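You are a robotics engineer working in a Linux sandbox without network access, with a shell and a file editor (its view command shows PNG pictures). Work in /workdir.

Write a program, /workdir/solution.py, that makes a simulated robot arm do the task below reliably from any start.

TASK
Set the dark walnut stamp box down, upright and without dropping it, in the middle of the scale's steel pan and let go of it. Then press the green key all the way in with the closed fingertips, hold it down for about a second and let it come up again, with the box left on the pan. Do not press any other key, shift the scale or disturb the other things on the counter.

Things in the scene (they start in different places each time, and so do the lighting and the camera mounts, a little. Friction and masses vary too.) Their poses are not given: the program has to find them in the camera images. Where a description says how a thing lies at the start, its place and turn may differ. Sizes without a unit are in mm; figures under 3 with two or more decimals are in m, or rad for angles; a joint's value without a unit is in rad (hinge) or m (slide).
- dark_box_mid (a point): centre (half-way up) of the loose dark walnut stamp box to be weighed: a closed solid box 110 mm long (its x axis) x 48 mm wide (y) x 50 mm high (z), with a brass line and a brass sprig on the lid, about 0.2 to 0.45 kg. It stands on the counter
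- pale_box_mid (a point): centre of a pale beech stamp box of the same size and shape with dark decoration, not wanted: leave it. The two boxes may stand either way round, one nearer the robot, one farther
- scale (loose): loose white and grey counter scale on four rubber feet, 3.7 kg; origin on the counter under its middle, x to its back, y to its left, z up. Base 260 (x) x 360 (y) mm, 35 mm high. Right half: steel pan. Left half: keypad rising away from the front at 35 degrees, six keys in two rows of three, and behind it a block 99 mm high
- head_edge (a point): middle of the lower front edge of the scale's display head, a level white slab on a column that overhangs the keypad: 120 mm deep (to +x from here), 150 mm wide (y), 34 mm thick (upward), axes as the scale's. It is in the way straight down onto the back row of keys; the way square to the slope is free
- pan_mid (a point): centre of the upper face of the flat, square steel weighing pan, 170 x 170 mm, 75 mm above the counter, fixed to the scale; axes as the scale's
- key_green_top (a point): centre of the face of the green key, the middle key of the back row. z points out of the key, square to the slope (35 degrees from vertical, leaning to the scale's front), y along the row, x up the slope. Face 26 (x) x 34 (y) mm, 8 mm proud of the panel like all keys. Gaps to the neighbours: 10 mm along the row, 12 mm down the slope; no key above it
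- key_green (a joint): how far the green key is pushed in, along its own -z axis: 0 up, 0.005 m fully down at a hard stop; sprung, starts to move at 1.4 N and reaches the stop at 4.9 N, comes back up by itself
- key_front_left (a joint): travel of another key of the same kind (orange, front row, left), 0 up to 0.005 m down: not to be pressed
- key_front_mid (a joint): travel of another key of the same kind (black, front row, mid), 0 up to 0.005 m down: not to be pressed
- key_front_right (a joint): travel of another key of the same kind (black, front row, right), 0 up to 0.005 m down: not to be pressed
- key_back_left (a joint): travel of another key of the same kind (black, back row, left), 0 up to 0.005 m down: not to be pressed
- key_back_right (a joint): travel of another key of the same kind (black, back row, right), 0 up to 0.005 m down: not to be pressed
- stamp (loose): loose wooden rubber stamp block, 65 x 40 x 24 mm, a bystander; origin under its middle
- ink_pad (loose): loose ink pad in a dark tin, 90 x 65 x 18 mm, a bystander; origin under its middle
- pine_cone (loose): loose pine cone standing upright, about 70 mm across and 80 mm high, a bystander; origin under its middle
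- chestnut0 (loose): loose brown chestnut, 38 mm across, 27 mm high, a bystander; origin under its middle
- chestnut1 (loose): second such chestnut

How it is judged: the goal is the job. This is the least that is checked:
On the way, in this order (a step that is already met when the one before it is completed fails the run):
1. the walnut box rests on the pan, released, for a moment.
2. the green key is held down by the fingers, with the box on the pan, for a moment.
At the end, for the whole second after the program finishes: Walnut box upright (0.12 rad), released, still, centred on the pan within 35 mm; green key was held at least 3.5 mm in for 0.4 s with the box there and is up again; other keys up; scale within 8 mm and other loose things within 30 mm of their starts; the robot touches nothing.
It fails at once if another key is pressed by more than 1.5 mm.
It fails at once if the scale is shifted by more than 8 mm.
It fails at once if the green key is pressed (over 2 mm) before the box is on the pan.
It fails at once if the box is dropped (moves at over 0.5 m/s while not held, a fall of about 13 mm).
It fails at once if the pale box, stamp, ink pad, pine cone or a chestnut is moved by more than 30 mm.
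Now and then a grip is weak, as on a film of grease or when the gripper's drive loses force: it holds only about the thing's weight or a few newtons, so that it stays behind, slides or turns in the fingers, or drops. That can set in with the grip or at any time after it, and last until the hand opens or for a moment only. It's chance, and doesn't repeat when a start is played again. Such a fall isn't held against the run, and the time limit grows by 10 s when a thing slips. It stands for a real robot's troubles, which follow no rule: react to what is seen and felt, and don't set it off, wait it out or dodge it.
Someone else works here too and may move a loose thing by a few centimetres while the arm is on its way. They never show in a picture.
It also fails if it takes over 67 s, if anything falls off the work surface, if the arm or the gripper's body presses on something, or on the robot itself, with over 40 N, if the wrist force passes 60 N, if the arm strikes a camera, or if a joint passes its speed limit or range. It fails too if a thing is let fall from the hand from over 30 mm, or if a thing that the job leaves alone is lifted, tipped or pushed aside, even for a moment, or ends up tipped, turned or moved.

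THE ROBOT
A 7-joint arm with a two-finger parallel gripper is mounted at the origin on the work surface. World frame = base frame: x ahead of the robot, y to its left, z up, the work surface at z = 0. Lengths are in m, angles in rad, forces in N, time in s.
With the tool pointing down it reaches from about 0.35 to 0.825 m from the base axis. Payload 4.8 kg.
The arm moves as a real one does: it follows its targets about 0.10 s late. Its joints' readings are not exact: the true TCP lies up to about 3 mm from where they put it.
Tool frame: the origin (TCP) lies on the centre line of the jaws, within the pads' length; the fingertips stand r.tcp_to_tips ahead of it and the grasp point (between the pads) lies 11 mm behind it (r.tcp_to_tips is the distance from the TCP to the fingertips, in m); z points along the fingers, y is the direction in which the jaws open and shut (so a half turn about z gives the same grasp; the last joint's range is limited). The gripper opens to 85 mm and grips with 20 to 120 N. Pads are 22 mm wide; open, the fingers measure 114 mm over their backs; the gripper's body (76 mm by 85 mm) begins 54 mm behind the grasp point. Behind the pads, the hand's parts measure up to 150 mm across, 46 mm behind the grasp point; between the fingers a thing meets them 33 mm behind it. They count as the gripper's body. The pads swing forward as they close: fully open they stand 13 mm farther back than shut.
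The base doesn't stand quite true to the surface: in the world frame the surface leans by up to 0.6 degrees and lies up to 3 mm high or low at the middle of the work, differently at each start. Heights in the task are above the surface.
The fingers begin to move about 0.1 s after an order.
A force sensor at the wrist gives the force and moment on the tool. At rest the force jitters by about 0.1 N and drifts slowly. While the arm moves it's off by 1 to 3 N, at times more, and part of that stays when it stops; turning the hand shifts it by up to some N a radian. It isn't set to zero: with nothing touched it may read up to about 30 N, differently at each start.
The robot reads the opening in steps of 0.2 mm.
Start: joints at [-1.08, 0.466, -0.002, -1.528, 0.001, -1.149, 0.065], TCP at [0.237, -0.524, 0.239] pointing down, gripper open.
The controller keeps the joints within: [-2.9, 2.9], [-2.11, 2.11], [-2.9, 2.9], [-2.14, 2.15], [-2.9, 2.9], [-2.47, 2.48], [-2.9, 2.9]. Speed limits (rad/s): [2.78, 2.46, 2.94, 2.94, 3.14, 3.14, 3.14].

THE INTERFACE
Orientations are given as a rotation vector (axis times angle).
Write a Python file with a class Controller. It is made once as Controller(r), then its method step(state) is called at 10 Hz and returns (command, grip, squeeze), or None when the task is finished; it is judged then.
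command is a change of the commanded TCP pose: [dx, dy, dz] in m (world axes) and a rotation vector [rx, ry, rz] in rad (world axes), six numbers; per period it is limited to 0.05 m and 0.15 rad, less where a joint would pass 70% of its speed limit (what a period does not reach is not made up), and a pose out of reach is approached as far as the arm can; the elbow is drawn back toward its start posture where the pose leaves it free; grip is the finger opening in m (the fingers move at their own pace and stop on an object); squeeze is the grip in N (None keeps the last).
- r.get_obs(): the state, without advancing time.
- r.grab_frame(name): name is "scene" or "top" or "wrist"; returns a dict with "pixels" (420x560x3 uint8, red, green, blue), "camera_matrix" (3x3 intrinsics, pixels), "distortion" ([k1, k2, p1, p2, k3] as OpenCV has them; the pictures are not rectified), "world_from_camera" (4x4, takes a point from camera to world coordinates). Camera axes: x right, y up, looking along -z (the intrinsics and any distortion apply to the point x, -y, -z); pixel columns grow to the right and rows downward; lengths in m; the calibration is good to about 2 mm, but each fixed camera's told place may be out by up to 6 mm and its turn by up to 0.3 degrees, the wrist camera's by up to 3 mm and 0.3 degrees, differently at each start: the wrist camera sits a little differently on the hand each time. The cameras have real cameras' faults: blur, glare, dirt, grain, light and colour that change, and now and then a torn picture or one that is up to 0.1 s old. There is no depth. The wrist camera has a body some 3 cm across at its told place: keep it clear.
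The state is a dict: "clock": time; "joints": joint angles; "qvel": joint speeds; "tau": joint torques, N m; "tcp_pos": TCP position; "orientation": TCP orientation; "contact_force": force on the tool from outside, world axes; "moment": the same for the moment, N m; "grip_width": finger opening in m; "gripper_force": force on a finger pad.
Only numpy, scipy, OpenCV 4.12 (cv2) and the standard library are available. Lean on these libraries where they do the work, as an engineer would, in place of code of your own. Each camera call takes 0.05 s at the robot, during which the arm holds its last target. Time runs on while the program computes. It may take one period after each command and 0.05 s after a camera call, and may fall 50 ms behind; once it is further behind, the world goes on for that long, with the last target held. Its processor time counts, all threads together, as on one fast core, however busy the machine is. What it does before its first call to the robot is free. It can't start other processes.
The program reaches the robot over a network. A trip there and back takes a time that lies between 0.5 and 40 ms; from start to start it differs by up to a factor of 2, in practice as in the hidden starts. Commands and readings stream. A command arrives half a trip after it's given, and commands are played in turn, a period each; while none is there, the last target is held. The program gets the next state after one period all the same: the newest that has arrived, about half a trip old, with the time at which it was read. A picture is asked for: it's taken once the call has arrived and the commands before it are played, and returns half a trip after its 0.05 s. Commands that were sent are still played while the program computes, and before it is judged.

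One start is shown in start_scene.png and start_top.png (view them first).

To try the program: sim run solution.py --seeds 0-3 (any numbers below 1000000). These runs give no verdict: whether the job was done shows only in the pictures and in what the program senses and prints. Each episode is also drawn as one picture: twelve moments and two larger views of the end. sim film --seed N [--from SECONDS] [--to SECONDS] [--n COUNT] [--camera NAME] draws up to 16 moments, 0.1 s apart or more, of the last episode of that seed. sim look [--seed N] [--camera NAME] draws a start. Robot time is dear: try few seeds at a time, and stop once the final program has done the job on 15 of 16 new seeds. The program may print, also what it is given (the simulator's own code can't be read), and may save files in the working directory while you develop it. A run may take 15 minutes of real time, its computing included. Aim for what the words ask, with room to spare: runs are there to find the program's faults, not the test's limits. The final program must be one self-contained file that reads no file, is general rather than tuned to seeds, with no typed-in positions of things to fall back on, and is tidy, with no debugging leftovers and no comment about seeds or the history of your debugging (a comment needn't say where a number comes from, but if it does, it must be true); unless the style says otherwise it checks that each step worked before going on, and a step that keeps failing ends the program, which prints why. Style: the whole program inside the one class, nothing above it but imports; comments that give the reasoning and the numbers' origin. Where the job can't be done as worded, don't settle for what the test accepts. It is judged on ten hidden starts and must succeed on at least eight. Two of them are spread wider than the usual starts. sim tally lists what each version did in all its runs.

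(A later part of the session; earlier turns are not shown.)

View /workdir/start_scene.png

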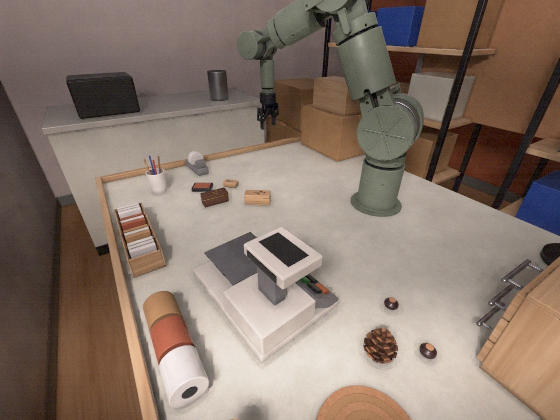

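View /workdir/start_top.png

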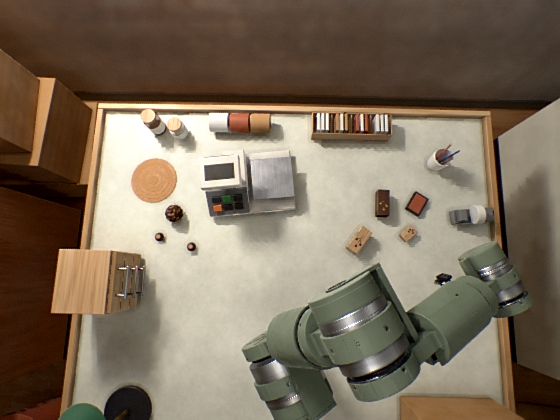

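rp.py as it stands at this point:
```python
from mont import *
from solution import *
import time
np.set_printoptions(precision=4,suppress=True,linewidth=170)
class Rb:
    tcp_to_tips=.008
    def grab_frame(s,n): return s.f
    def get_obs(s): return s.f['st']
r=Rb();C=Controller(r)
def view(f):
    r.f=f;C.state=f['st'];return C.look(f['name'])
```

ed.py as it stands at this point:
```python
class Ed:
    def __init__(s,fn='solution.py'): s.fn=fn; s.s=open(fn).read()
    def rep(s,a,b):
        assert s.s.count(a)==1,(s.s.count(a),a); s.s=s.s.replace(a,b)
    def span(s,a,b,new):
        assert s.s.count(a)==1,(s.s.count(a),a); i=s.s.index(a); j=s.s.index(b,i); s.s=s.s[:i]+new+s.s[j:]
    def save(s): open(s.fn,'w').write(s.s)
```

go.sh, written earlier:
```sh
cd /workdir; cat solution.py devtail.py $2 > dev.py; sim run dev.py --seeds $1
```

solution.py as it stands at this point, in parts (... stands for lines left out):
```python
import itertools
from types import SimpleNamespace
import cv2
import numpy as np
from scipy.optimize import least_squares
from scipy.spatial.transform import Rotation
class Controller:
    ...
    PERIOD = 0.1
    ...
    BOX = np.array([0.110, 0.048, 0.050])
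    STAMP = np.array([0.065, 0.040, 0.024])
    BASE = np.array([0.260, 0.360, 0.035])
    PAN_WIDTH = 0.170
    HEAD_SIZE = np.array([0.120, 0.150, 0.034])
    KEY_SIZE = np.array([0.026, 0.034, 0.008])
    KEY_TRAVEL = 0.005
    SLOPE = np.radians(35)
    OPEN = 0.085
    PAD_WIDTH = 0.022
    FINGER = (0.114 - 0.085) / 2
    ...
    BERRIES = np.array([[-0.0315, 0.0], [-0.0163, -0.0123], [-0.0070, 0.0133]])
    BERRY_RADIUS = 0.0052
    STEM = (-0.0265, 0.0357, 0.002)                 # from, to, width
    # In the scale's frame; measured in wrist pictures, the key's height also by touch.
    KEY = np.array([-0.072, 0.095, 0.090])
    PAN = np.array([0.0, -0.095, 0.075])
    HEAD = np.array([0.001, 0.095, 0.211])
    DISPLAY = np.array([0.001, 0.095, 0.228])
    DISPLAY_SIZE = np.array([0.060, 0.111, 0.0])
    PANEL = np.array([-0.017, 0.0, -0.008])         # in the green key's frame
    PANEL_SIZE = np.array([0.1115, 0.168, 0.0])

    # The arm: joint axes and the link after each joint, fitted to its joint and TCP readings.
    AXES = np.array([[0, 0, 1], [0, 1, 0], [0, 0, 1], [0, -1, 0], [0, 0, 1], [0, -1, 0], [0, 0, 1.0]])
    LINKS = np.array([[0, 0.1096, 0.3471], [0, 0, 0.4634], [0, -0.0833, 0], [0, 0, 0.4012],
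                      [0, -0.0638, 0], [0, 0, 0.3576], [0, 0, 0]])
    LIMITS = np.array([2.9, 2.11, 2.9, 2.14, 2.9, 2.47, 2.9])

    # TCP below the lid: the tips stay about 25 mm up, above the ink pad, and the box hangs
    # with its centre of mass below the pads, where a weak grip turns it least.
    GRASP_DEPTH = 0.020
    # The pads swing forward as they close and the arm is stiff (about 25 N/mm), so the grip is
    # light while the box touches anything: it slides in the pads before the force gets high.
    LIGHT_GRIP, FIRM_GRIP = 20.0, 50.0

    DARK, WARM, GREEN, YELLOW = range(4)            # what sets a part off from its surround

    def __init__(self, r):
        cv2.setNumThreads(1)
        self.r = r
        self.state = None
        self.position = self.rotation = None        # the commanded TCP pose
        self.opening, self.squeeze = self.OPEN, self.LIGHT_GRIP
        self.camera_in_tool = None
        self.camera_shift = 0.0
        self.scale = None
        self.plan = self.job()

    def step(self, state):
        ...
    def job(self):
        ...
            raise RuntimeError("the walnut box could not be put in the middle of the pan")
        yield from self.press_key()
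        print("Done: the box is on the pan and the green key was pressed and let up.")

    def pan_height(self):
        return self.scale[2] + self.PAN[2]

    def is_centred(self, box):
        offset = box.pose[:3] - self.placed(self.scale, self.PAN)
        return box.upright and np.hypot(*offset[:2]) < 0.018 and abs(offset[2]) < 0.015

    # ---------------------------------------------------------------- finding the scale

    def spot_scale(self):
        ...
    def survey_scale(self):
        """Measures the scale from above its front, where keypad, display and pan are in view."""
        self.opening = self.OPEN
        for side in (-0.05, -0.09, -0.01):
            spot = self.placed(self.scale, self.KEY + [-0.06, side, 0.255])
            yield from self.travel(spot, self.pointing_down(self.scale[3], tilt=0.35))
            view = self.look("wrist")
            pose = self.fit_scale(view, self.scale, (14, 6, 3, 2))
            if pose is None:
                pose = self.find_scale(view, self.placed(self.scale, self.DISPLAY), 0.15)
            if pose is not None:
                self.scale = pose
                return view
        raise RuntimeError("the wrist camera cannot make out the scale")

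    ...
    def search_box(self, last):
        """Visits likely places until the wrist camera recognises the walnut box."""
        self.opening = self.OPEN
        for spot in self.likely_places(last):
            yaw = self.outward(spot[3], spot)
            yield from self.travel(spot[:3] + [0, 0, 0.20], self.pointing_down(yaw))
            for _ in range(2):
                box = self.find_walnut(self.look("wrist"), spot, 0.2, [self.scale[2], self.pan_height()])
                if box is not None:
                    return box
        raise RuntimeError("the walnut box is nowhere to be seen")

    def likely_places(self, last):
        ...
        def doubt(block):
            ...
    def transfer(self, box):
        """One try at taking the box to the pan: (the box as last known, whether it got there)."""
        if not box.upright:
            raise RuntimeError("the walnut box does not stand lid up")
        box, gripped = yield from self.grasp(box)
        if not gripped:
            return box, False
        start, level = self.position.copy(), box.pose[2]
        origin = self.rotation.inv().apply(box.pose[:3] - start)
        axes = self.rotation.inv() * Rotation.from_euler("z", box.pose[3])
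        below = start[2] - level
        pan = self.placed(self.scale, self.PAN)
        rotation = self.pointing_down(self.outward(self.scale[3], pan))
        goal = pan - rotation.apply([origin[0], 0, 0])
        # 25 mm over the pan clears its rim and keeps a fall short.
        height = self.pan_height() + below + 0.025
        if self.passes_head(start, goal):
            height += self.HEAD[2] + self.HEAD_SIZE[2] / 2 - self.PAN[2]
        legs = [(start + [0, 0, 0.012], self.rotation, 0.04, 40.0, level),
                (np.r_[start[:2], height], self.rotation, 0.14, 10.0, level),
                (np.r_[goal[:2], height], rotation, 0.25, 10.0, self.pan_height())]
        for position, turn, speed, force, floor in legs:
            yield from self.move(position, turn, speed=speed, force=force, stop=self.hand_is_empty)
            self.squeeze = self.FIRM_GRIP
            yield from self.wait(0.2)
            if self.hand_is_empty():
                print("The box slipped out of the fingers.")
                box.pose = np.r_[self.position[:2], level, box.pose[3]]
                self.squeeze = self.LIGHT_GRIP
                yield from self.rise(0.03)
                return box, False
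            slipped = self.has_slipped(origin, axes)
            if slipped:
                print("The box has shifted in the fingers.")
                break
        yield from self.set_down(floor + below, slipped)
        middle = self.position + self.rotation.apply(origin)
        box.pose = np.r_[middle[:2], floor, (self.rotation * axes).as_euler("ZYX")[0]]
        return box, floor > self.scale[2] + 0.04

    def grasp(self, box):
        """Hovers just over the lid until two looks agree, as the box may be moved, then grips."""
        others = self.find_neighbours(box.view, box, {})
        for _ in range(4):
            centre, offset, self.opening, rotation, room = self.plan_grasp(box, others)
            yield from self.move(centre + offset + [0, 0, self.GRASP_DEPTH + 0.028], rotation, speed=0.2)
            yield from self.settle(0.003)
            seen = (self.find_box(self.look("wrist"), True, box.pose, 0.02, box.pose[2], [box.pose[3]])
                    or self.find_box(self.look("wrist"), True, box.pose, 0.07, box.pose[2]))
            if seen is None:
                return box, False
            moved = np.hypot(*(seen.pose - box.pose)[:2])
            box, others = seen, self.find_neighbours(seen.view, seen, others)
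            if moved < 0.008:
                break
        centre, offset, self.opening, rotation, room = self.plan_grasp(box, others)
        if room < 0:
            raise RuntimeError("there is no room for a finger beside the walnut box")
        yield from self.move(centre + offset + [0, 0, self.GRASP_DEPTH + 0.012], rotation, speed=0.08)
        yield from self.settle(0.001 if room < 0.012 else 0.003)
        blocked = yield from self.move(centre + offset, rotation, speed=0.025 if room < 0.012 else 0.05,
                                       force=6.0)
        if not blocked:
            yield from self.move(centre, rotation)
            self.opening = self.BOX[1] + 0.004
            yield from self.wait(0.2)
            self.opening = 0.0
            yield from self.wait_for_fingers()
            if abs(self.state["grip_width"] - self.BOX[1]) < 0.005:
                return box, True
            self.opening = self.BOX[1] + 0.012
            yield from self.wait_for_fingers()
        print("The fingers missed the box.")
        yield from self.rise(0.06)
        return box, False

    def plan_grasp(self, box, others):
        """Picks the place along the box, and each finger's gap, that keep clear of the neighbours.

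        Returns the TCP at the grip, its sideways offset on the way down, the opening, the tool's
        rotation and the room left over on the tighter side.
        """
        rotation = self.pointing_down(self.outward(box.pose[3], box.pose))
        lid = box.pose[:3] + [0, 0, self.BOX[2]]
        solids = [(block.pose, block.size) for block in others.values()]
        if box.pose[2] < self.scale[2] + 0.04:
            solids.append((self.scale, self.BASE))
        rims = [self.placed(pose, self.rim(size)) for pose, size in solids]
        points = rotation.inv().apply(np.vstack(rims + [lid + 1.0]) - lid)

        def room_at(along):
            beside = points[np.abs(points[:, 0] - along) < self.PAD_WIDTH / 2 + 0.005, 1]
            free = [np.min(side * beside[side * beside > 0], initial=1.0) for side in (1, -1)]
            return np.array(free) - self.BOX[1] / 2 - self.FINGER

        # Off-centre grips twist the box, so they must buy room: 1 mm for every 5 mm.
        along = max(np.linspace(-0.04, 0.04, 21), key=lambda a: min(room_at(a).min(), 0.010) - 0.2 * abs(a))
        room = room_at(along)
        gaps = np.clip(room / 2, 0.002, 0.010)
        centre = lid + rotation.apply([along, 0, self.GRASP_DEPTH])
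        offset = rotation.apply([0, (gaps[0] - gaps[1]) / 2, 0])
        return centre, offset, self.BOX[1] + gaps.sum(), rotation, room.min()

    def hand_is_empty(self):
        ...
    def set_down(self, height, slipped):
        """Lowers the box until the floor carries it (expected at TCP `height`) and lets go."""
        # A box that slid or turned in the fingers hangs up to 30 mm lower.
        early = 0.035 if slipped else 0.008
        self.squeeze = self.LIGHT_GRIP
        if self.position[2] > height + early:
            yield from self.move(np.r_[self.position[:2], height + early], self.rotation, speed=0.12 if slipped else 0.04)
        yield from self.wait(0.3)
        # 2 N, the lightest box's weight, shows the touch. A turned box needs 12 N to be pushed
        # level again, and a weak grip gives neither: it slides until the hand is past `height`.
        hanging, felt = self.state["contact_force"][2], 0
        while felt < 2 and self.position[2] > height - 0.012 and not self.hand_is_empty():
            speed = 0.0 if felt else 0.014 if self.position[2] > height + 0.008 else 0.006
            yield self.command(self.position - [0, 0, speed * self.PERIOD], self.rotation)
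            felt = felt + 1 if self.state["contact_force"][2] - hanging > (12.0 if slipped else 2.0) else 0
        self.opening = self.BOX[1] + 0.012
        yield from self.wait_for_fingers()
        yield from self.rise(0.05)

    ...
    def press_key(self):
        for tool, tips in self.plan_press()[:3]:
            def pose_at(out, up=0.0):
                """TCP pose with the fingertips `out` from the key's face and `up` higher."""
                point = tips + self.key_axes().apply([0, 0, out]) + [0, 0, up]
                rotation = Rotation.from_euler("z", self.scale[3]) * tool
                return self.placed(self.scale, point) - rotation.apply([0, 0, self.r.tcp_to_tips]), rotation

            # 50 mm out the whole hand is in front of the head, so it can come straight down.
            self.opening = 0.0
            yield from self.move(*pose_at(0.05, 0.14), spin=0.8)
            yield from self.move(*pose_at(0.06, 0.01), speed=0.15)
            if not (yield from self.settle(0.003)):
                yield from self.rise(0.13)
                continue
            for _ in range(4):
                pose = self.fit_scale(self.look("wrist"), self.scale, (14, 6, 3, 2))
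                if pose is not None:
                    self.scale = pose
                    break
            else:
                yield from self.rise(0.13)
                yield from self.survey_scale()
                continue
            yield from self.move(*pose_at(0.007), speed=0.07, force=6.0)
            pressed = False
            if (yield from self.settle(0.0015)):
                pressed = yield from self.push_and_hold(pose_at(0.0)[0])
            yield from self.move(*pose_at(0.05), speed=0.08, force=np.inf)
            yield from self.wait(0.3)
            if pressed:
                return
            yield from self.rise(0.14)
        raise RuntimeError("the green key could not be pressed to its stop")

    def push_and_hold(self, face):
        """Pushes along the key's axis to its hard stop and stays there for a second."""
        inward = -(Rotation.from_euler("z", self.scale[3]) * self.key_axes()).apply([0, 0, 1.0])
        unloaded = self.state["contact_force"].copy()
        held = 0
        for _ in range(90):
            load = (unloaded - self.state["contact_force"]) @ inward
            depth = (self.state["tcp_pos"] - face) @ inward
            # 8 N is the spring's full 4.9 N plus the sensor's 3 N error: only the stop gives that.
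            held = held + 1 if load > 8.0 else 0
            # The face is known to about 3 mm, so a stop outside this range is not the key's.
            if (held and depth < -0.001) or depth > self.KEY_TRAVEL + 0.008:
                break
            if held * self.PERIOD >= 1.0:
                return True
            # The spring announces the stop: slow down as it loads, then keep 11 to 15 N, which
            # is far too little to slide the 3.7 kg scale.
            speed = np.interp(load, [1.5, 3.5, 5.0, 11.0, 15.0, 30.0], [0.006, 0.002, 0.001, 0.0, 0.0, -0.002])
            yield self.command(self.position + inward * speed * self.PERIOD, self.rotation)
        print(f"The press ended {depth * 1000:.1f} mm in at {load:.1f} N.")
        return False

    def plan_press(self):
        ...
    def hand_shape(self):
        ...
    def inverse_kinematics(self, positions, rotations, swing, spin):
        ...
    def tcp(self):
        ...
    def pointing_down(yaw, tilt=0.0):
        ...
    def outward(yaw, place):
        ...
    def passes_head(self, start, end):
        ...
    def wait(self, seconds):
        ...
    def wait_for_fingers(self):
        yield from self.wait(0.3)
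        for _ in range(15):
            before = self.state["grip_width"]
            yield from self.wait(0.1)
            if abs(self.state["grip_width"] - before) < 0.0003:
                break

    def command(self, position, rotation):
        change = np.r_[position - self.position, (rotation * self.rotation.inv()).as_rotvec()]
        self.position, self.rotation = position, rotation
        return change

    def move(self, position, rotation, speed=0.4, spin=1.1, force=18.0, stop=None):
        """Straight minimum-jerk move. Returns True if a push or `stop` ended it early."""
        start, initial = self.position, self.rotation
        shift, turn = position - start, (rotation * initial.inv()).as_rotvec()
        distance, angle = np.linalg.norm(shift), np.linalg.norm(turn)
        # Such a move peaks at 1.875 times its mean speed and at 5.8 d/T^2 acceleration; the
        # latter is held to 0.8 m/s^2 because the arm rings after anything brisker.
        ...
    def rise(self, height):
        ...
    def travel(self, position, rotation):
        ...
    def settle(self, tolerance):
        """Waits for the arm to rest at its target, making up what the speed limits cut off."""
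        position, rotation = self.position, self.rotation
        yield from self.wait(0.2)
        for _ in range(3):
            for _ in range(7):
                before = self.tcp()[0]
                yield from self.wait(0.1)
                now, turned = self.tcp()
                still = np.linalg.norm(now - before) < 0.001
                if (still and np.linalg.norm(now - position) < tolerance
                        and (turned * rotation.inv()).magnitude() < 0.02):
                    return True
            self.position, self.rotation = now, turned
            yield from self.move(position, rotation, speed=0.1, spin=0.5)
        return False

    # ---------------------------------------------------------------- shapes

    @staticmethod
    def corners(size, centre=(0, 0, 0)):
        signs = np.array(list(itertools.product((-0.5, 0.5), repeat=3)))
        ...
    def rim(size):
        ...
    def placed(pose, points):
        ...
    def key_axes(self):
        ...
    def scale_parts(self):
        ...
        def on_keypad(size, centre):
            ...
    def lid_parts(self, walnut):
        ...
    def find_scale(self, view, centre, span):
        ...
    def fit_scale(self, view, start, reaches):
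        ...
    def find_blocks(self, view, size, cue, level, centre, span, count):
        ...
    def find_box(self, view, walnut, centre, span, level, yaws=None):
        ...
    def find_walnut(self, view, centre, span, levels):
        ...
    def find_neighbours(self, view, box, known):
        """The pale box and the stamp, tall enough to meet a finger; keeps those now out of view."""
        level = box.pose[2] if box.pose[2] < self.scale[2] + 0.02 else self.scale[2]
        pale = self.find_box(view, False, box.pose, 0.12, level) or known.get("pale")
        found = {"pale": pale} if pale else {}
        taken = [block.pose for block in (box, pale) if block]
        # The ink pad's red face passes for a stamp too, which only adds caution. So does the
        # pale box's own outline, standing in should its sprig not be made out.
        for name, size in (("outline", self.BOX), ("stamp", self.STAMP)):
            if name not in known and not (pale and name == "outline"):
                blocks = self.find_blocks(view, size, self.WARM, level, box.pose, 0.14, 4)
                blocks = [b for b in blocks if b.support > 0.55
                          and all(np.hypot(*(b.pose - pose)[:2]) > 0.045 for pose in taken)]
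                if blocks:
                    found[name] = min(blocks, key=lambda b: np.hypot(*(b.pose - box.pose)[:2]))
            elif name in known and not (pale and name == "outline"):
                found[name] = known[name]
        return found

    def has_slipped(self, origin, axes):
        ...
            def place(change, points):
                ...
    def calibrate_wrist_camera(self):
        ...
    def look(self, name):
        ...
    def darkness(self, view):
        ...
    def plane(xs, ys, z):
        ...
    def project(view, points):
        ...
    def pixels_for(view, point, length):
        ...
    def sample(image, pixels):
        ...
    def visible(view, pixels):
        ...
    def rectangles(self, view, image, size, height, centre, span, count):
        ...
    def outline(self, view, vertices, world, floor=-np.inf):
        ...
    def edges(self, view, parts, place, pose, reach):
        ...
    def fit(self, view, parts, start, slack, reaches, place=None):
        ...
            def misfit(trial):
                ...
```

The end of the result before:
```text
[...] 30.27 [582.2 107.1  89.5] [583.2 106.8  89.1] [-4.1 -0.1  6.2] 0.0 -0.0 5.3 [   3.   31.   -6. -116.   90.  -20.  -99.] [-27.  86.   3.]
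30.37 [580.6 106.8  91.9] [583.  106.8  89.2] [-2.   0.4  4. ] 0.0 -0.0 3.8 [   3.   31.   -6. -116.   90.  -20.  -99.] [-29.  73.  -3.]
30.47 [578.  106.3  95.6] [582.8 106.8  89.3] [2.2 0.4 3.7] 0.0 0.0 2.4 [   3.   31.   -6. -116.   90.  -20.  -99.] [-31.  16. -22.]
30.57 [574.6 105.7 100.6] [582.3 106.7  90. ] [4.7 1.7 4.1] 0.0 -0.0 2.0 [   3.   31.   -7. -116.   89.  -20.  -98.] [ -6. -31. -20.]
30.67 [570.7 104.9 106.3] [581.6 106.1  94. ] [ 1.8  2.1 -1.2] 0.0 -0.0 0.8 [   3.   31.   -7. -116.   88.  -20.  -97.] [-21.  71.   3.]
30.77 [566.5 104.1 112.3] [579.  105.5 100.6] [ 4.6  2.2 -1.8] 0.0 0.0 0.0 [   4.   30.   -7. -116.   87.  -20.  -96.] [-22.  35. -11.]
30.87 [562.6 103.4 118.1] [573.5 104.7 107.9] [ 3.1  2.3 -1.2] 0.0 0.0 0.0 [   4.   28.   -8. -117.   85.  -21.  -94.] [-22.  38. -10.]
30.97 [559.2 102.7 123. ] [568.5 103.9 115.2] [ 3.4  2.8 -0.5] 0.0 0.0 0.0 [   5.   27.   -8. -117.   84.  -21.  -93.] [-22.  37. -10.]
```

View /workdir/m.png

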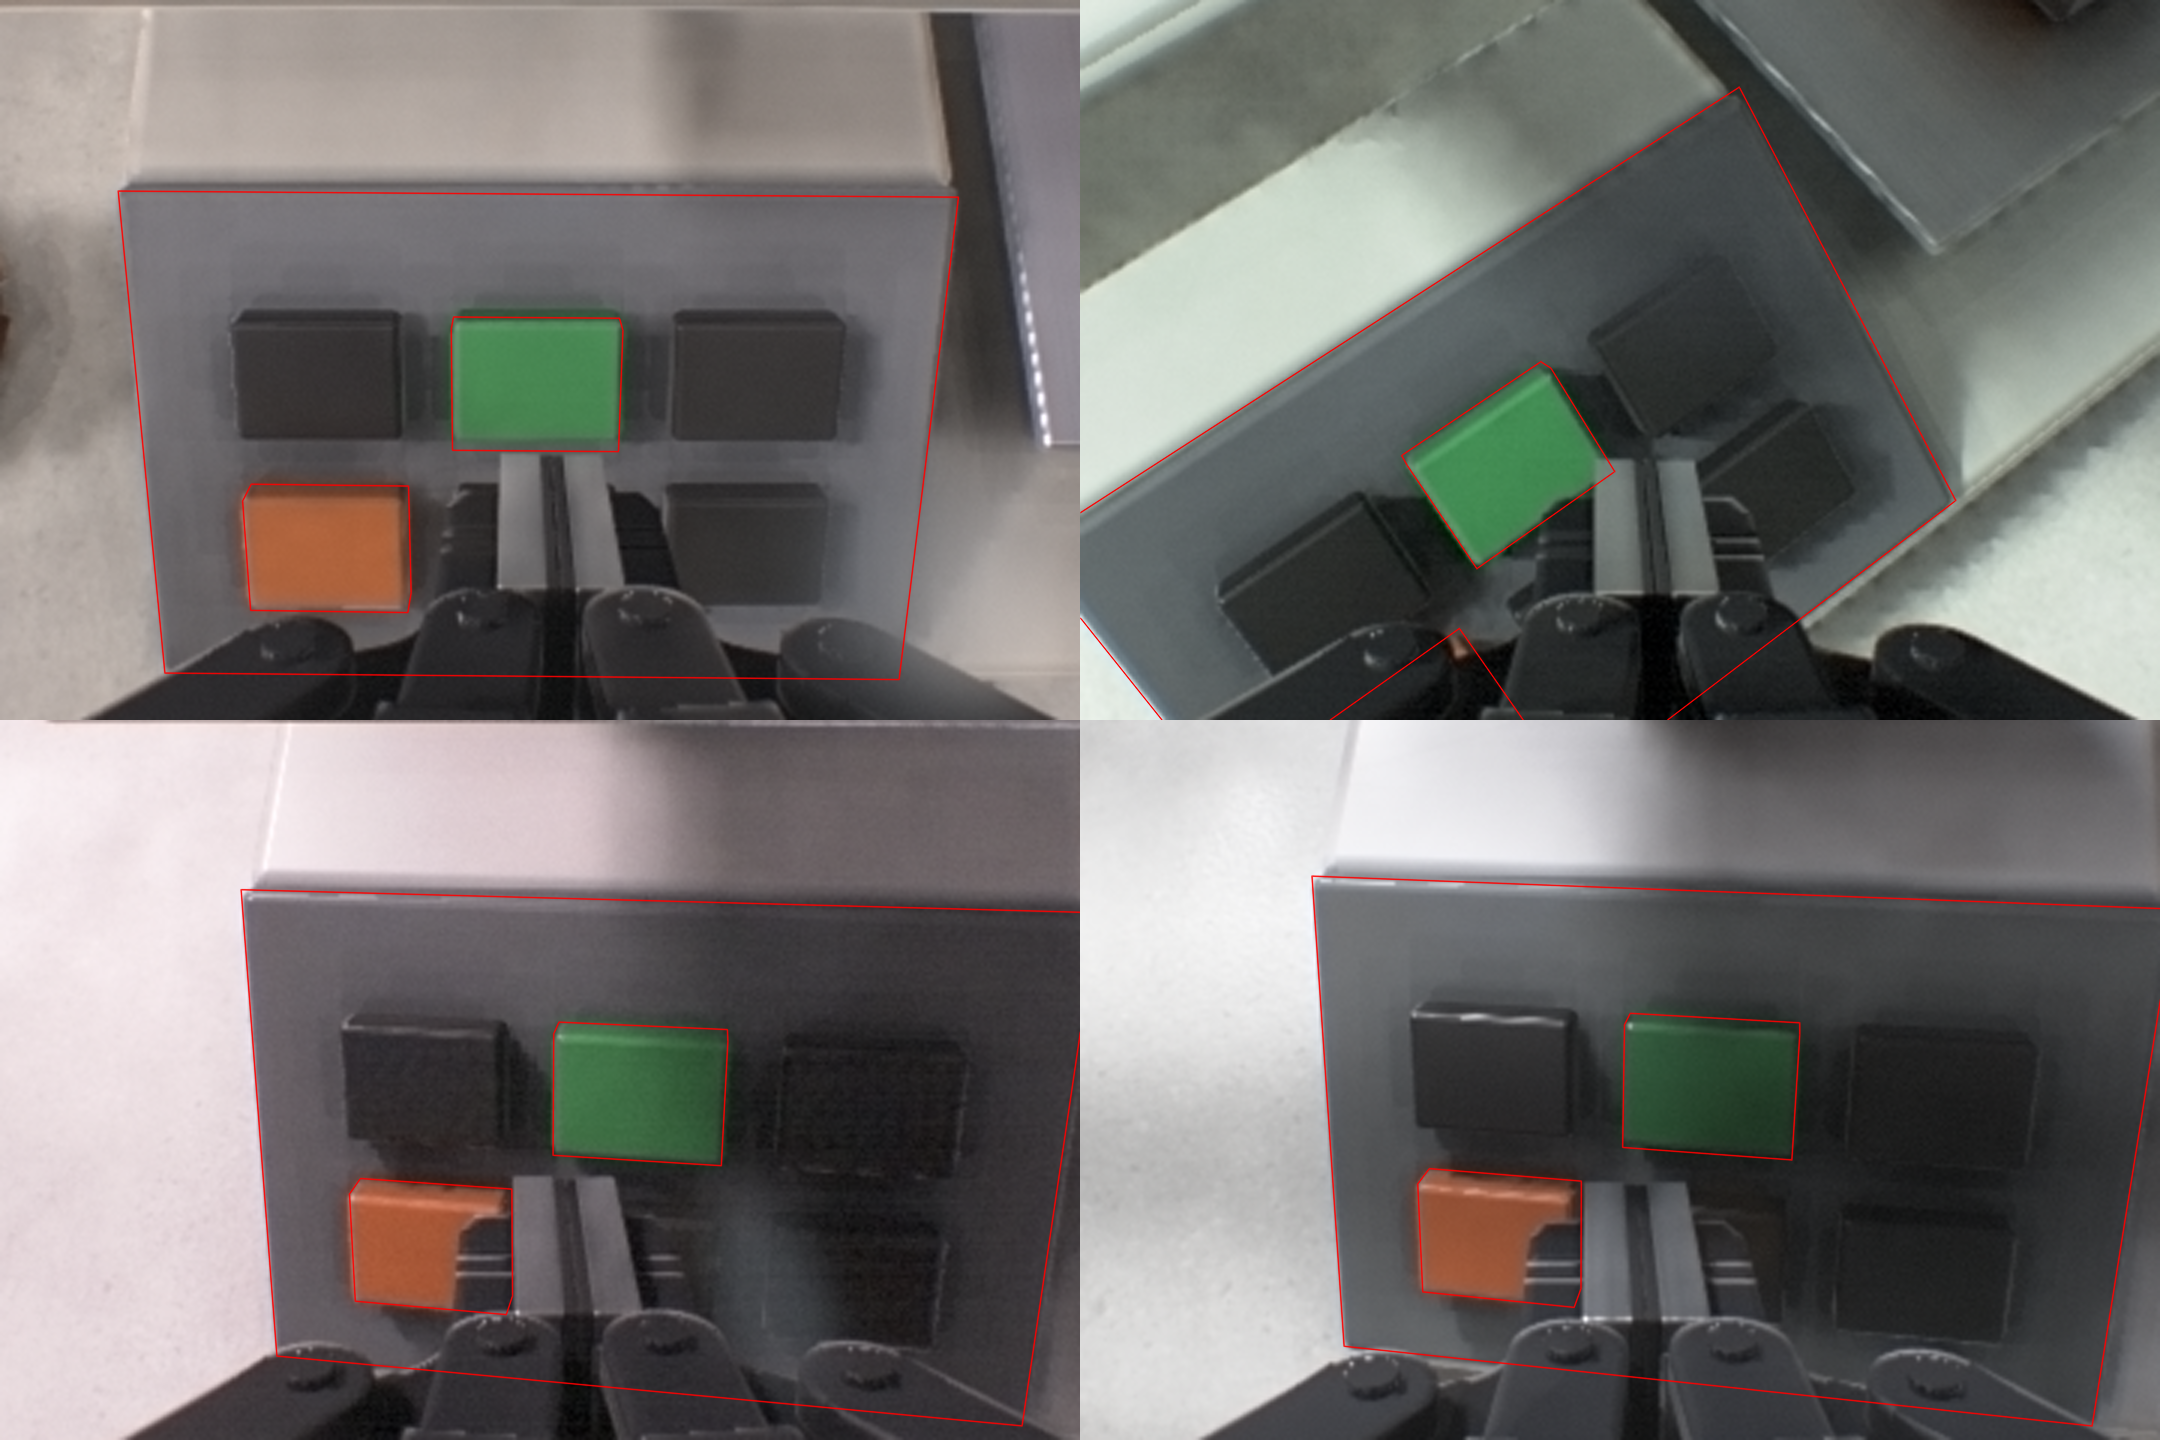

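```bash
cd /workdir; cat > t6.py <<'E'
from rp import *
for w,dw in ((.168,0),(.166,0),(.165,0),(.164,0)):
  C.PANEL_SIZE=np.array([.1115,w,0]);print(w)
  for fn,sc,sh,depth,zc,dz in (('214659502',[0.597,0.2076,-0.0032,0.117],.0013,1.4,-.0075,-1.7),('214659415',[0.571,0.1923,-0.0103,0.041],-.0004,3.2,-.0105,3),('214659480',[0.6759,0.0275,-0.004,0.1852],-.0005,.6,-.0079,3.1),('214659504',[0.6711,0.0932,-0.0017,0.075],.0006,2.6,-.0046,5.2),('214389609',[0.6415,0.0319,0.0016,-0.38],-.0008,7.7,.0018,-6)):
    fr,l=load(fn);C.camera_shift=sh;C.PANEL_SIZE=np.array([.1115,.168,0]);ref=C.fit_scale(view(fr[-1]),np.array(sc),(14,6,3,2));C.PANEL_SIZE=np.array([.1115,w,0])
    n=(Rotation.from_euler('z',sc[3])*C.key_axes()).apply([0,0,1]);o=[]
    for i in (2,-1):
        p=C.fit_scale(view(fr[i]),np.array(sc),(14,6,3,2));o.append(depth+1e3*(C.placed(p,C.KEY)-C.placed(ref,C.KEY))@n)
        if i==2: z=dz-(p[2]-sc[2])*1e3
    print('  ',fn,np.round(o,1),round(z,1))
E
python3 t6.py
```

```text
0.168
   214659502 [4.3 1.4] -1.6
   214659415 [3.7 3.2] 3.1
   214659480 [3.7 0.6] 3.1
   214659504 [4.9 2.6] 5.2
   214389609 [8.7 7.7] -6.0
0.166
   214659502 [5.1 2.9] -2.4
   214659415 [4.1 4.3] 2.7
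   214659480 [4.1 2.8] 2.7
   214659504 [5.4 4.9] 4.6
   214389609 [9.5 7.6] -6.8
0.165
   214659502 [5.3 3.2] -2.6
   214659415 [4.4 4.4] 2.3
   214659480 [4.4 3.9] 2.5
   214659504 [5.8 6.1] 4.2
   214389609 [9.6 7.5] -6.9
0.164
   214659502 [5.5 3.4] -2.8
   214659415 [4.4 4.3] 2.4
   214659480 [4.6 5. ] 2.3
   214659504 [6.7 7.1] 3.3
   214389609 [9.5 7.5] -6.8
```

```bash
cd /workdir; python3 - <<'E'
from ed import Ed
e=Ed()
e.rep("[0.1115, 0.168, 0.0]","[0.1115, 0.165, 0.0]")
e.span("    # The pads swing forward","    DARK, WARM",'''    # The pads swing forward as they close and the arm is stiff (about 25 N/mm). With a light
    # grip, still several times the box's weight, the box slides before a contact force gets
    # high. Only an off-centre grip needs more, to resist the twist.
    LIGHT_GRIP, FIRM_GRIP = 20.0, 40.0

''')
e.span("        # 25 mm over the pan clears","    def grasp(",'''        # The box's own footing gives the pan's height better than the distant view of the scale.
        pan_level = level if self.is_on_scale(level) else level + self.PAN[2]
        # 25 mm over the pan clears its rim and keeps a fall short.
        height = pan_level + below + 0.025
        if self.passes_head(start, goal):
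            height += self.HEAD[2] + self.HEAD_SIZE[2] / 2 - self.PAN[2]
        # Each leg: where to, how fast, the push that stops it, and the floor under its end. The
        # first is slow, being close to the neighbours, and sheds the pads' push on the counter.
        legs = [(start + [0, 0, 0.012], self.rotation, 0.04, 40.0, level),
                (np.r_[start[:2], height], self.rotation, 0.14, 10.0, level),
                (np.r_[goal[:2], height], rotation, 0.25, 10.0, pan_level)]
        for position, turn, speed, force, floor in legs:
            before = self.position, self.rotation
            cut_short = yield from self.move(position, turn, speed=speed, force=force, stop=self.hand_is_empty)
            if abs(origin[0]) > 0.012:
                self.squeeze = self.FIRM_GRIP
            yield from self.wait(0.2)
            if self.hand_is_empty():
                print("The box slipped out of the fingers.")
                box.pose = np.r_[self.state["tcp_pos"][:2], level, box.pose[3]]
                return box, False
            if cut_short:
                print("The box met something on its way.")
                yield from self.move(*before, speed=speed, force=np.inf)
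                floor = level
            slipped = cut_short or self.has_slipped(origin, axes)
            if slipped:
                print("The box has shifted in the fingers.")
                break
        yield from self.set_down(floor + below, slipped)
        middle = self.position + self.rotation.apply(origin)
        box.pose = np.r_[middle[:2], floor, (self.rotation * axes).as_euler("ZYX")[0]]
        return box, self.is_on_scale(floor)

''')
e.rep("    def is_centred(self, box):",'''    def is_on_scale(self, level):
        return level > self.scale[2] + self.PAN[2] / 2

    def is_centred(self, box):''')
e.rep("return box.upright and np.hypot(*offset[:2]) < 0.018 and abs(offset[2]) < 0.015","return box.upright and np.hypot(*offset[:2]) < 0.018 and self.is_on_scale(box.pose[2])")
e.rep("if box.pose[2] < self.scale[2] + 0.04:","if not self.is_on_scale(box.pose[2]):")
e.rep("level = box.pose[2] if box.pose[2] < self.scale[2] + 0.02 else self.scale[2]","level = self.scale[2] if self.is_on_scale(box.pose[2]) else box.pose[2]")
e.rep('''        self.opening = self.OPEN
        for spot in self.likely''','''        self.opening, self.squeeze = self.OPEN, self.LIGHT_GRIP
        for spot in self.likely''')
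e.span("        # A box that slid or turned","        self.opening = self.BOX[1] + 0.012\n        yield from self.wait_for_fingers()\n        yield from self.rise(0.05)",'''        yield from self.wait(0.1)
        hanging, speed = self.state["contact_force"][2], 0.0
        # One unbroken descent, since the joints stick at a halt and then jump. The last 6 mm,
        # which cover the counter's lean, go at 4 mm/s; a box that slid or turned in the fingers
        # hangs up to 30 mm lower, so then that stretch is slow as well.
        gaps = [0.005, 0.012, 0.030, 0.045, 0.080]
        speeds = [0.004, 0.012, 0.014, 0.04, 0.10] if slipped else [0.004, 0.014, 0.04, 0.07, 0.10]
        # The floor has the box when it takes 2.5 N. A turned box needs 10 N to be pushed level
        # again, and a weak grip gives neither: it slides until the hand is well past `height`.
        while self.position[2] > height - 0.012 and not self.hand_is_empty():
            if self.state["contact_force"][2] - hanging > (10.0 if slipped else 2.5) and speed < 0.02:
                yield self.command(np.r_[self.position[:2], self.state["tcp_pos"][2]], self.rotation)
                break
            speed = min(speed + 0.015, np.interp(self.position[2] - height, gaps, speeds))
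            yield self.command(self.position - [0, 0, speed * self.PERIOD], self.rotation)
''')
e.rep(" and speed < 0.02:",":")
e.rep("*pose_at(0.007)","*pose_at(0.008)")
e.rep("[0.006, 0.002, 0.001, 0.0, 0.0, -0.002]","[0.006, 0.003, 0.0015, 0.0, 0.0, -0.002]")
e.save()
E
sh go.sh 14,6,9,18,24,38 | tee o.txt
```

```text
seed 14: ran (34.28 s, 0.96 s of it while the program computed)
  peaks (forces smoothed over 0.04 s; joint_speed as a share of its limit): {'wrist_N': 18.27, 'joint_speed': 0.36}
  printed:
    /workdir/data/r_214761985.pkl
    0.0 scale [ 0.6723  0.0334 -0.0001  0.1996] [1.   0.75 0.63 1.  ]
    3.6 scale [ 0.6752  0.0274 -0.0035  0.181 ] [0.94 1.   0.64 1.  ]
    5.8 walnut [ 0.5044 -0.2515  0.0002  0.1618] [1.   0.35 1.   1.   1.  ]
    5.8   pale [ 0.5693 -0.3413 -0.0018  5.9902] [1.   0.88 0.7  0.7  0.6 ]
    7.8 walnut [ 0.5027 -0.2522 -0.0013  0.1627] [1.   0.82 1.   1.   1.  ]
    7.8   pale [ 0.5704 -0.3398  0.0041  5.9905] [0.73 0.88 1.   1.   0.65]
    10.8 grasp True [ 0.5027 -0.2522  0.0287] open 0.0646 room 0.0131 shift -0.0005
    11.6 held False [ 0.0009  0.0002 -0.0003  0.003  -0.0015] [1.   0.89 1.   1.   0.96] 0.0476 21.2
    13.0 held False [ 0.0009  0.     -0.0005  0.0014 -0.0007] [1.   0.89 1.   1.   0.96] 0.0476 21.3
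    15.3 held False [ 0.0006  0.0003 -0.0004 -0.004  -0.0006] [1.   0.91 1.   1.   0.96] 0.0476 21.3
    18.5 release: dz 0.0003 dF 12.4
    22.2 scale [ 0.6753  0.0273 -0.0034  0.1815] [0.94 1.   0.86 1.  ]
    22.2 walnut [ 0.692  -0.0589  0.0908  0.1997] [0.78 0.41 1.   1.   0.7 ]
    22.2 press plan 20 [[0.82, -0.0, 0.57], [0.56, 0.17, -0.81]] 0.06
    25.2 scale [ 0.676   0.0256 -0.0044  0.1924] [0.98 1.   0.68 0.  ]
    31.4 pushed True [[0.0005, -0.0005, -0.004], [0.3179, -0.9571, 11.43]] [ 0.03  0.54 -0.09 -2.02  1.54 -0.35 -1.72]
    Done: the box is on the pan and the green key was pressed and let up.
seed 6: ran (45.82 s, 1.02 s of it while the program computed)
  peaks (forces smoothed over 0.04 s; joint_speed as a share of its limit): {'wrist_N': 14.61, 'joint_speed': 0.73}
  printed:
    /workdir/data/r_214762162.pkl
    0.0 scale [0.5069 0.1647 0.     0.3254] [0.75 0.75 0.49 1.  ]
    5.4 settle 0.006 True 1.8
    5.4 scale [0.5074 0.1652 0.0049 0.3101] [0.72 0.45 0.52 0.75]
    8.8 walnut [ 0.4074 -0.3462  0.001  -0.0344] [1.   0.29 1.   1.   0.8 ]
    10.8 walnut [ 0.4065 -0.3464  0.0016 -0.034 ] [1.   0.91 1.   1.   1.  ]
    13.7 grasp True [ 0.4065 -0.3464  0.0316] open 0.0680 room 0.2800 shift -0.0009
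    14.5 held False [ 0.0001 -0.0002 -0.0018 -0.0031 -0.0007] [1.   0.83 0.89 0.91 1.  ] 0.0476 21.7
    16.0 held False [ 0.0001  0.     -0.0021 -0.0044  0.0005] [1.   0.91 0.75 0.91 1.  ] 0.0476 21.7
    19.7 held False [ 0.0001  0.0002 -0.0018 -0.0073  0.0009] [1.   0.91 0.88 1.   1.  ] 0.0476 21.7
    23.0 release: dz -0.0021 dF 9.0
    26.8 scale [0.5076 0.1653 0.0049 0.3095] [0.71 0.45 0.5  0.75]
    26.8 walnut [0.5415 0.0732 0.0659 0.316 ] [1. 0. 1. 1. 1.]
    26.8 press plan 20 [[-0.78, -0.5, -0.37], [0.42, -0.0, -0.91]] 0.07
    37.0 settle 0.003 True 2.2
    37.0 scale [0.5089 0.165  0.0003 0.303 ] [0.42 0.77 0.56 0.  ]
    42.9 pushed True [[-0.0028, -0.0013, -0.0048], [6.0769, 3.1247, 12.7542]] [ 1.15  0.57 -0.56 -2.14  0.89 -0.16  2.17]
    Done: the box is on the pan and the green key was pressed and let up.
seed 9: ran (42.18 s, 0.97 s of it while the program computed)
  peaks (forces smoothed over 0.04 s; joint_speed as a share of its limit): {'wrist_N': 25.11, 'joint_speed': 0.47}; upsets: ['dark_box was moved 22 mm at 6.1 s']
  printed:
    /workdir/data/r_214762107.pkl
    0.0 scale [ 0.5464  0.177  -0.0001  0.505 ] [0.75 0.75 0.86 1.  ]
    3.9 scale [ 0.5407  0.1758 -0.0027  0.4925] [0.85 0.91 0.72 0.92]
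    6.7 walnut [ 0.3824 -0.259  -0.0007  0.5553] [1.   0.03 1.   1.   1.  ]
    8.7 walnut [ 0.3812 -0.2599 -0.0006  0.557 ] [1.   0.65 1.   1.   1.  ]
    11.6 grasp True [ 0.3812 -0.2599  0.0294] open 0.0680 room 0.9615 shift -0.0011
    12.4 held False [-0.0011  0.0001  0.0008  0.0051 -0.0001] [1.   0.8  1.   1.   0.96] 0.0476 21.4
    13.9 held False [-0.0009 -0.0001  0.0009  0.0026 -0.0011] [1.  0.8 1.  1.  1. ] 0.0476 21.4
    17.2 held False [-0.0009  0.0003  0.0002 -0.011   0.0016] [1.   0.89 1.   0.95 0.96] 0.0476 21.4
    20.9 release: dz -0.0018 dF 14.1
    24.6 scale [ 0.5408  0.1758 -0.0026  0.4943] [0.8  1.   0.81 1.  ]
    24.6 walnut [0.5818 0.0991 0.0902 0.4998] [1.   0.18 0.8  0.8  0.5 ]
    24.6 press plan 20 [[-0.78, -0.49, -0.38], [0.34, 0.17, -0.93]] 0.06
    32.9 scale [ 0.5389  0.171  -0.0032  0.4852] [0.65 0.5  1.   0.  ]
    39.2 pushed True [[0.0002, -0.0004, -0.0074], [0.6549, -0.5251, 11.013]] [ 0.49  0.44 -0.17 -2.11  0.85 -0.4   1.69]
    Done: the box is on the pan and the green key was pressed and let up.
seed 18: ran (46.86 s, 1.52 s of it while the program computed)
  peaks (forces smoothed over 0.04 s; joint_speed as a share of its limit): {'wrist_N': 53.08, 'joint_speed': 0.74}; upsets: ['dark_box was moved 35 mm at 7.4 s']
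  printed:
    /workdir/data/r_214762073.pkl
    0.0 scale [ 0.4804  0.0474 -0.     -0.3923] [0.75 0.75 0.42 1.  ]
    5.5 settle 0.006 True 2.0
    5.5 scale [ 0.4803  0.0464  0.0002 -0.3968] [1.   1.   0.34 0.91]
    8.2 walnut [ 0.39   -0.2365 -0.0004  6.1089] [0.89 0.32 1.   1.   0.9 ]
    10.2 walnut [ 0.387  -0.2354 -0.0027  6.1129] [1.   0.26 0.71 0.6  0.9 ]
    13.3 grasp True [ 0.387  -0.2354  0.0273] open 0.0680 room 0.0770 shift -0.0000
    The box met something on its way.
    The box has shifted in the fingers.
    14.6 release: dz 0.0001 dF 56.8
    17.5 walnut [ 0.3861 -0.2332 -0.0074  6.1035] [1.   0.26 0.9  0.7  1.  ]
    19.5 walnut [ 0.3869 -0.2334 -0.0022  6.1055] [0.96 0.44 0.68 0.85 0.8 ]
    22.3 grasp True [ 0.3869 -0.2334  0.0278] open 0.0680 room 0.0751 shift -0.0000
    23.1 held False [0.0001 0.0006 0.0003 0.0157 0.0099] [1.   0.51 1.   0.45 0.79] 0.0476 21.4
    24.6 held False [ 0.0009  0.0003 -0.0011 -0.0048  0.0064] [1.   0.57 0.5  0.3  0.62] 0.0476 21.4
    26.4 held False [ 0.001   0.0004 -0.0013 -0.0032  0.0056] [1.   0.86 1.   0.52 1.  ] 0.0476 21.4
    29.2 release: dz 0.0018 dF 24.4
    33.2 scale [ 0.4803  0.0464  0.0005 -0.3957] [1.   0.97 0.42 0.89]
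    33.2 walnut [ 0.4445 -0.0411  0.0693  5.8798] [1.  0.  0.8 0.6 0.8]
    33.2 press plan 20 [[0.82, 0.0, 0.57], [0.57, -0.0, -0.82]] 0.06
    36.4 scale [ 0.4841  0.0472 -0.0004 -0.3761] [0.88 0.87 0.68 0.  ]
    40.0 settle 0.0015 True 1.8
    43.9 pushed True [[-0.0002, -0.001, -0.0062], [-2.2183, -4.202, 15.3112]] [ 1.45  0.93 -0.79 -2.14  0.18 -0.08  1.15]
    Done: the box is on the pan and the green key was pressed and let up.
seed 24: ran (33.76 s, 0.95 s of it while the program computed)
  peaks (forces smoothed over 0.04 s; joint_speed as a share of its limit): {'wrist_N': 19.2, 'joint_speed': 0.52}; upsets: ['dark_box was moved 35 mm at 5.3 s']
  printed:
    /workdir/data/r_214791604.pkl
    0.0 scale [ 0.6638  0.0468 -0.     -0.1841] [1.   0.75 0.76 1.  ]
    3.9 scale [ 0.6721  0.0383  0.     -0.2032] [0.71 1.   0.59 0.94]
    6.2 walnut [ 0.4881 -0.2243 -0.0052  5.7798] [1.   0.21 1.   1.   1.  ]
    8.3 walnut [ 0.4867 -0.2241 -0.0051  5.7788] [0.65 0.82 1.   1.   1.  ]
    11.3 grasp True [ 0.5042 -0.2338  0.0249] open 0.0649 room 0.0138 shift 0.0021
    12.1 held False [ 0.     -0.0003 -0.      0.0228 -0.0005] [0.   0.79 0.   0.   0.22] 0.0474 49.6
    13.6 held False [-0.0001 -0.0003 -0.0001  0.0241 -0.0008] [0.   0.79 0.   0.   0.22] 0.0474 49.6
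    15.8 held False [-0.0002  0.0001 -0.0001  0.0272 -0.0019] [0.   0.82 0.   0.   0.22] 0.0474 49.6
    18.0 release: dz 0.0038 dF 13.0
    21.9 scale [ 0.6725  0.038  -0.0002 -0.2025] [0.71 0.81 0.44 0.98]
    21.9 walnut [ 0.6571 -0.0583  0.0653  6.0811] [1.   0.06 1.   1.   1.  ]
    21.9 press plan 20 [[0.82, -0.0, 0.57], [0.56, -0.17, -0.81]] 0.06
    25.1 scale [ 0.6741  0.0385  0.0006 -0.1831] [0.65 1.   0.78 0.  ]
    30.9 pushed True [[0.0009, 0.0, -0.0038], [-6.663, -8.0932, 14.8583]] [ 1.04  0.96 -0.68 -1.84 -0.18 -0.18  1.1 ]
    Done: the box is on the pan and the green key was pressed and let up.
seed 38: ran (38.03 s, 0.92 s of it while the program computed)
  peaks (forces smoothed over 0.04 s; joint_speed as a share of its limit): {'wrist_N': 23.71, 'joint_speed': 0.52}; upsets: ['dark_box was moved 34 mm at 6.2 s']
  printed:
    /workdir/data/r_214797982.pkl
    0.0 scale [ 0.6131  0.1651 -0.0002  0.0489] [0.88 0.75 0.74 1.  ]
    4.2 scale [ 0.6081  0.1616 -0.0047  0.0419] [1.   0.97 0.75 1.  ]
    7.5 walnut [ 0.5508 -0.3749 -0.0042  0.0152] [1.   0.09 0.7  0.9  0.8 ]
    7.5   pale [ 0.6289 -0.2564  0.0002  5.905 ] [1.   0.91 1.   1.   1.  ]
    9.6 walnut [ 0.5531 -0.3734  0.0018  0.0191] [1.   0.44 0.8  0.8  0.75]
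    12.5 grasp True [ 0.5531 -0.3734  0.0318] open 0.0680 room 0.0939 shift -0.0003
    13.3 held False [-0.0005  0.0003  0.0004  0.0064  0.0017] [1.   0.8  1.   1.   0.88] 0.0476 21.2
    14.7 held False [-0.0004  0.0002  0.0002  0.0016  0.0021] [1.   0.83 1.   0.95 0.88] 0.0476 21.2
    18.4 held False [-0.0006  0.0005  0.0004  0.0055 -0.0003] [1.   0.8  1.   0.95 0.79] 0.0476 21.2
    22.3 release: dz -0.0025 dF 14.8
    26.1 scale [ 0.6087  0.1618 -0.0049  0.0458] [1.   0.97 0.75 0.95]
    26.1 walnut [0.6179 0.0595 0.0586 0.0449] [0.94 0.09 0.9  1.   0.7 ]
    26.1 press plan 20 [[0.82, 0.0, 0.57], [0.57, -0.0, -0.82]] 0.06
    29.1 scale [ 0.6095  0.1619 -0.0044  0.0545] [0.98 0.92 0.73 0.  ]
    35.1 pushed True [[0.0005, -0.0005, -0.0047], [2.92, -0.6919, 19.3519]] [ 1.17  0.81 -0.58 -2.02  0.25  0.06  0.53]
    Done: the box is on the pan and the green key was pressed and let up.
seed 6 drawn, picture: /workdir/pics/film_16_6.png
seed 9 drawn, picture: /workdir/pics/film_16_9.png
seed 14 drawn, picture: /workdir/pics/film_16_14.png
seed 18 drawn, picture: /workdir/pics/film_16_18.png
seed 24 drawn, picture: /workdir/pics/film_16_24.png
seed 38 drawn, picture: /workdir/pics/film_16_38.png
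6 run
```

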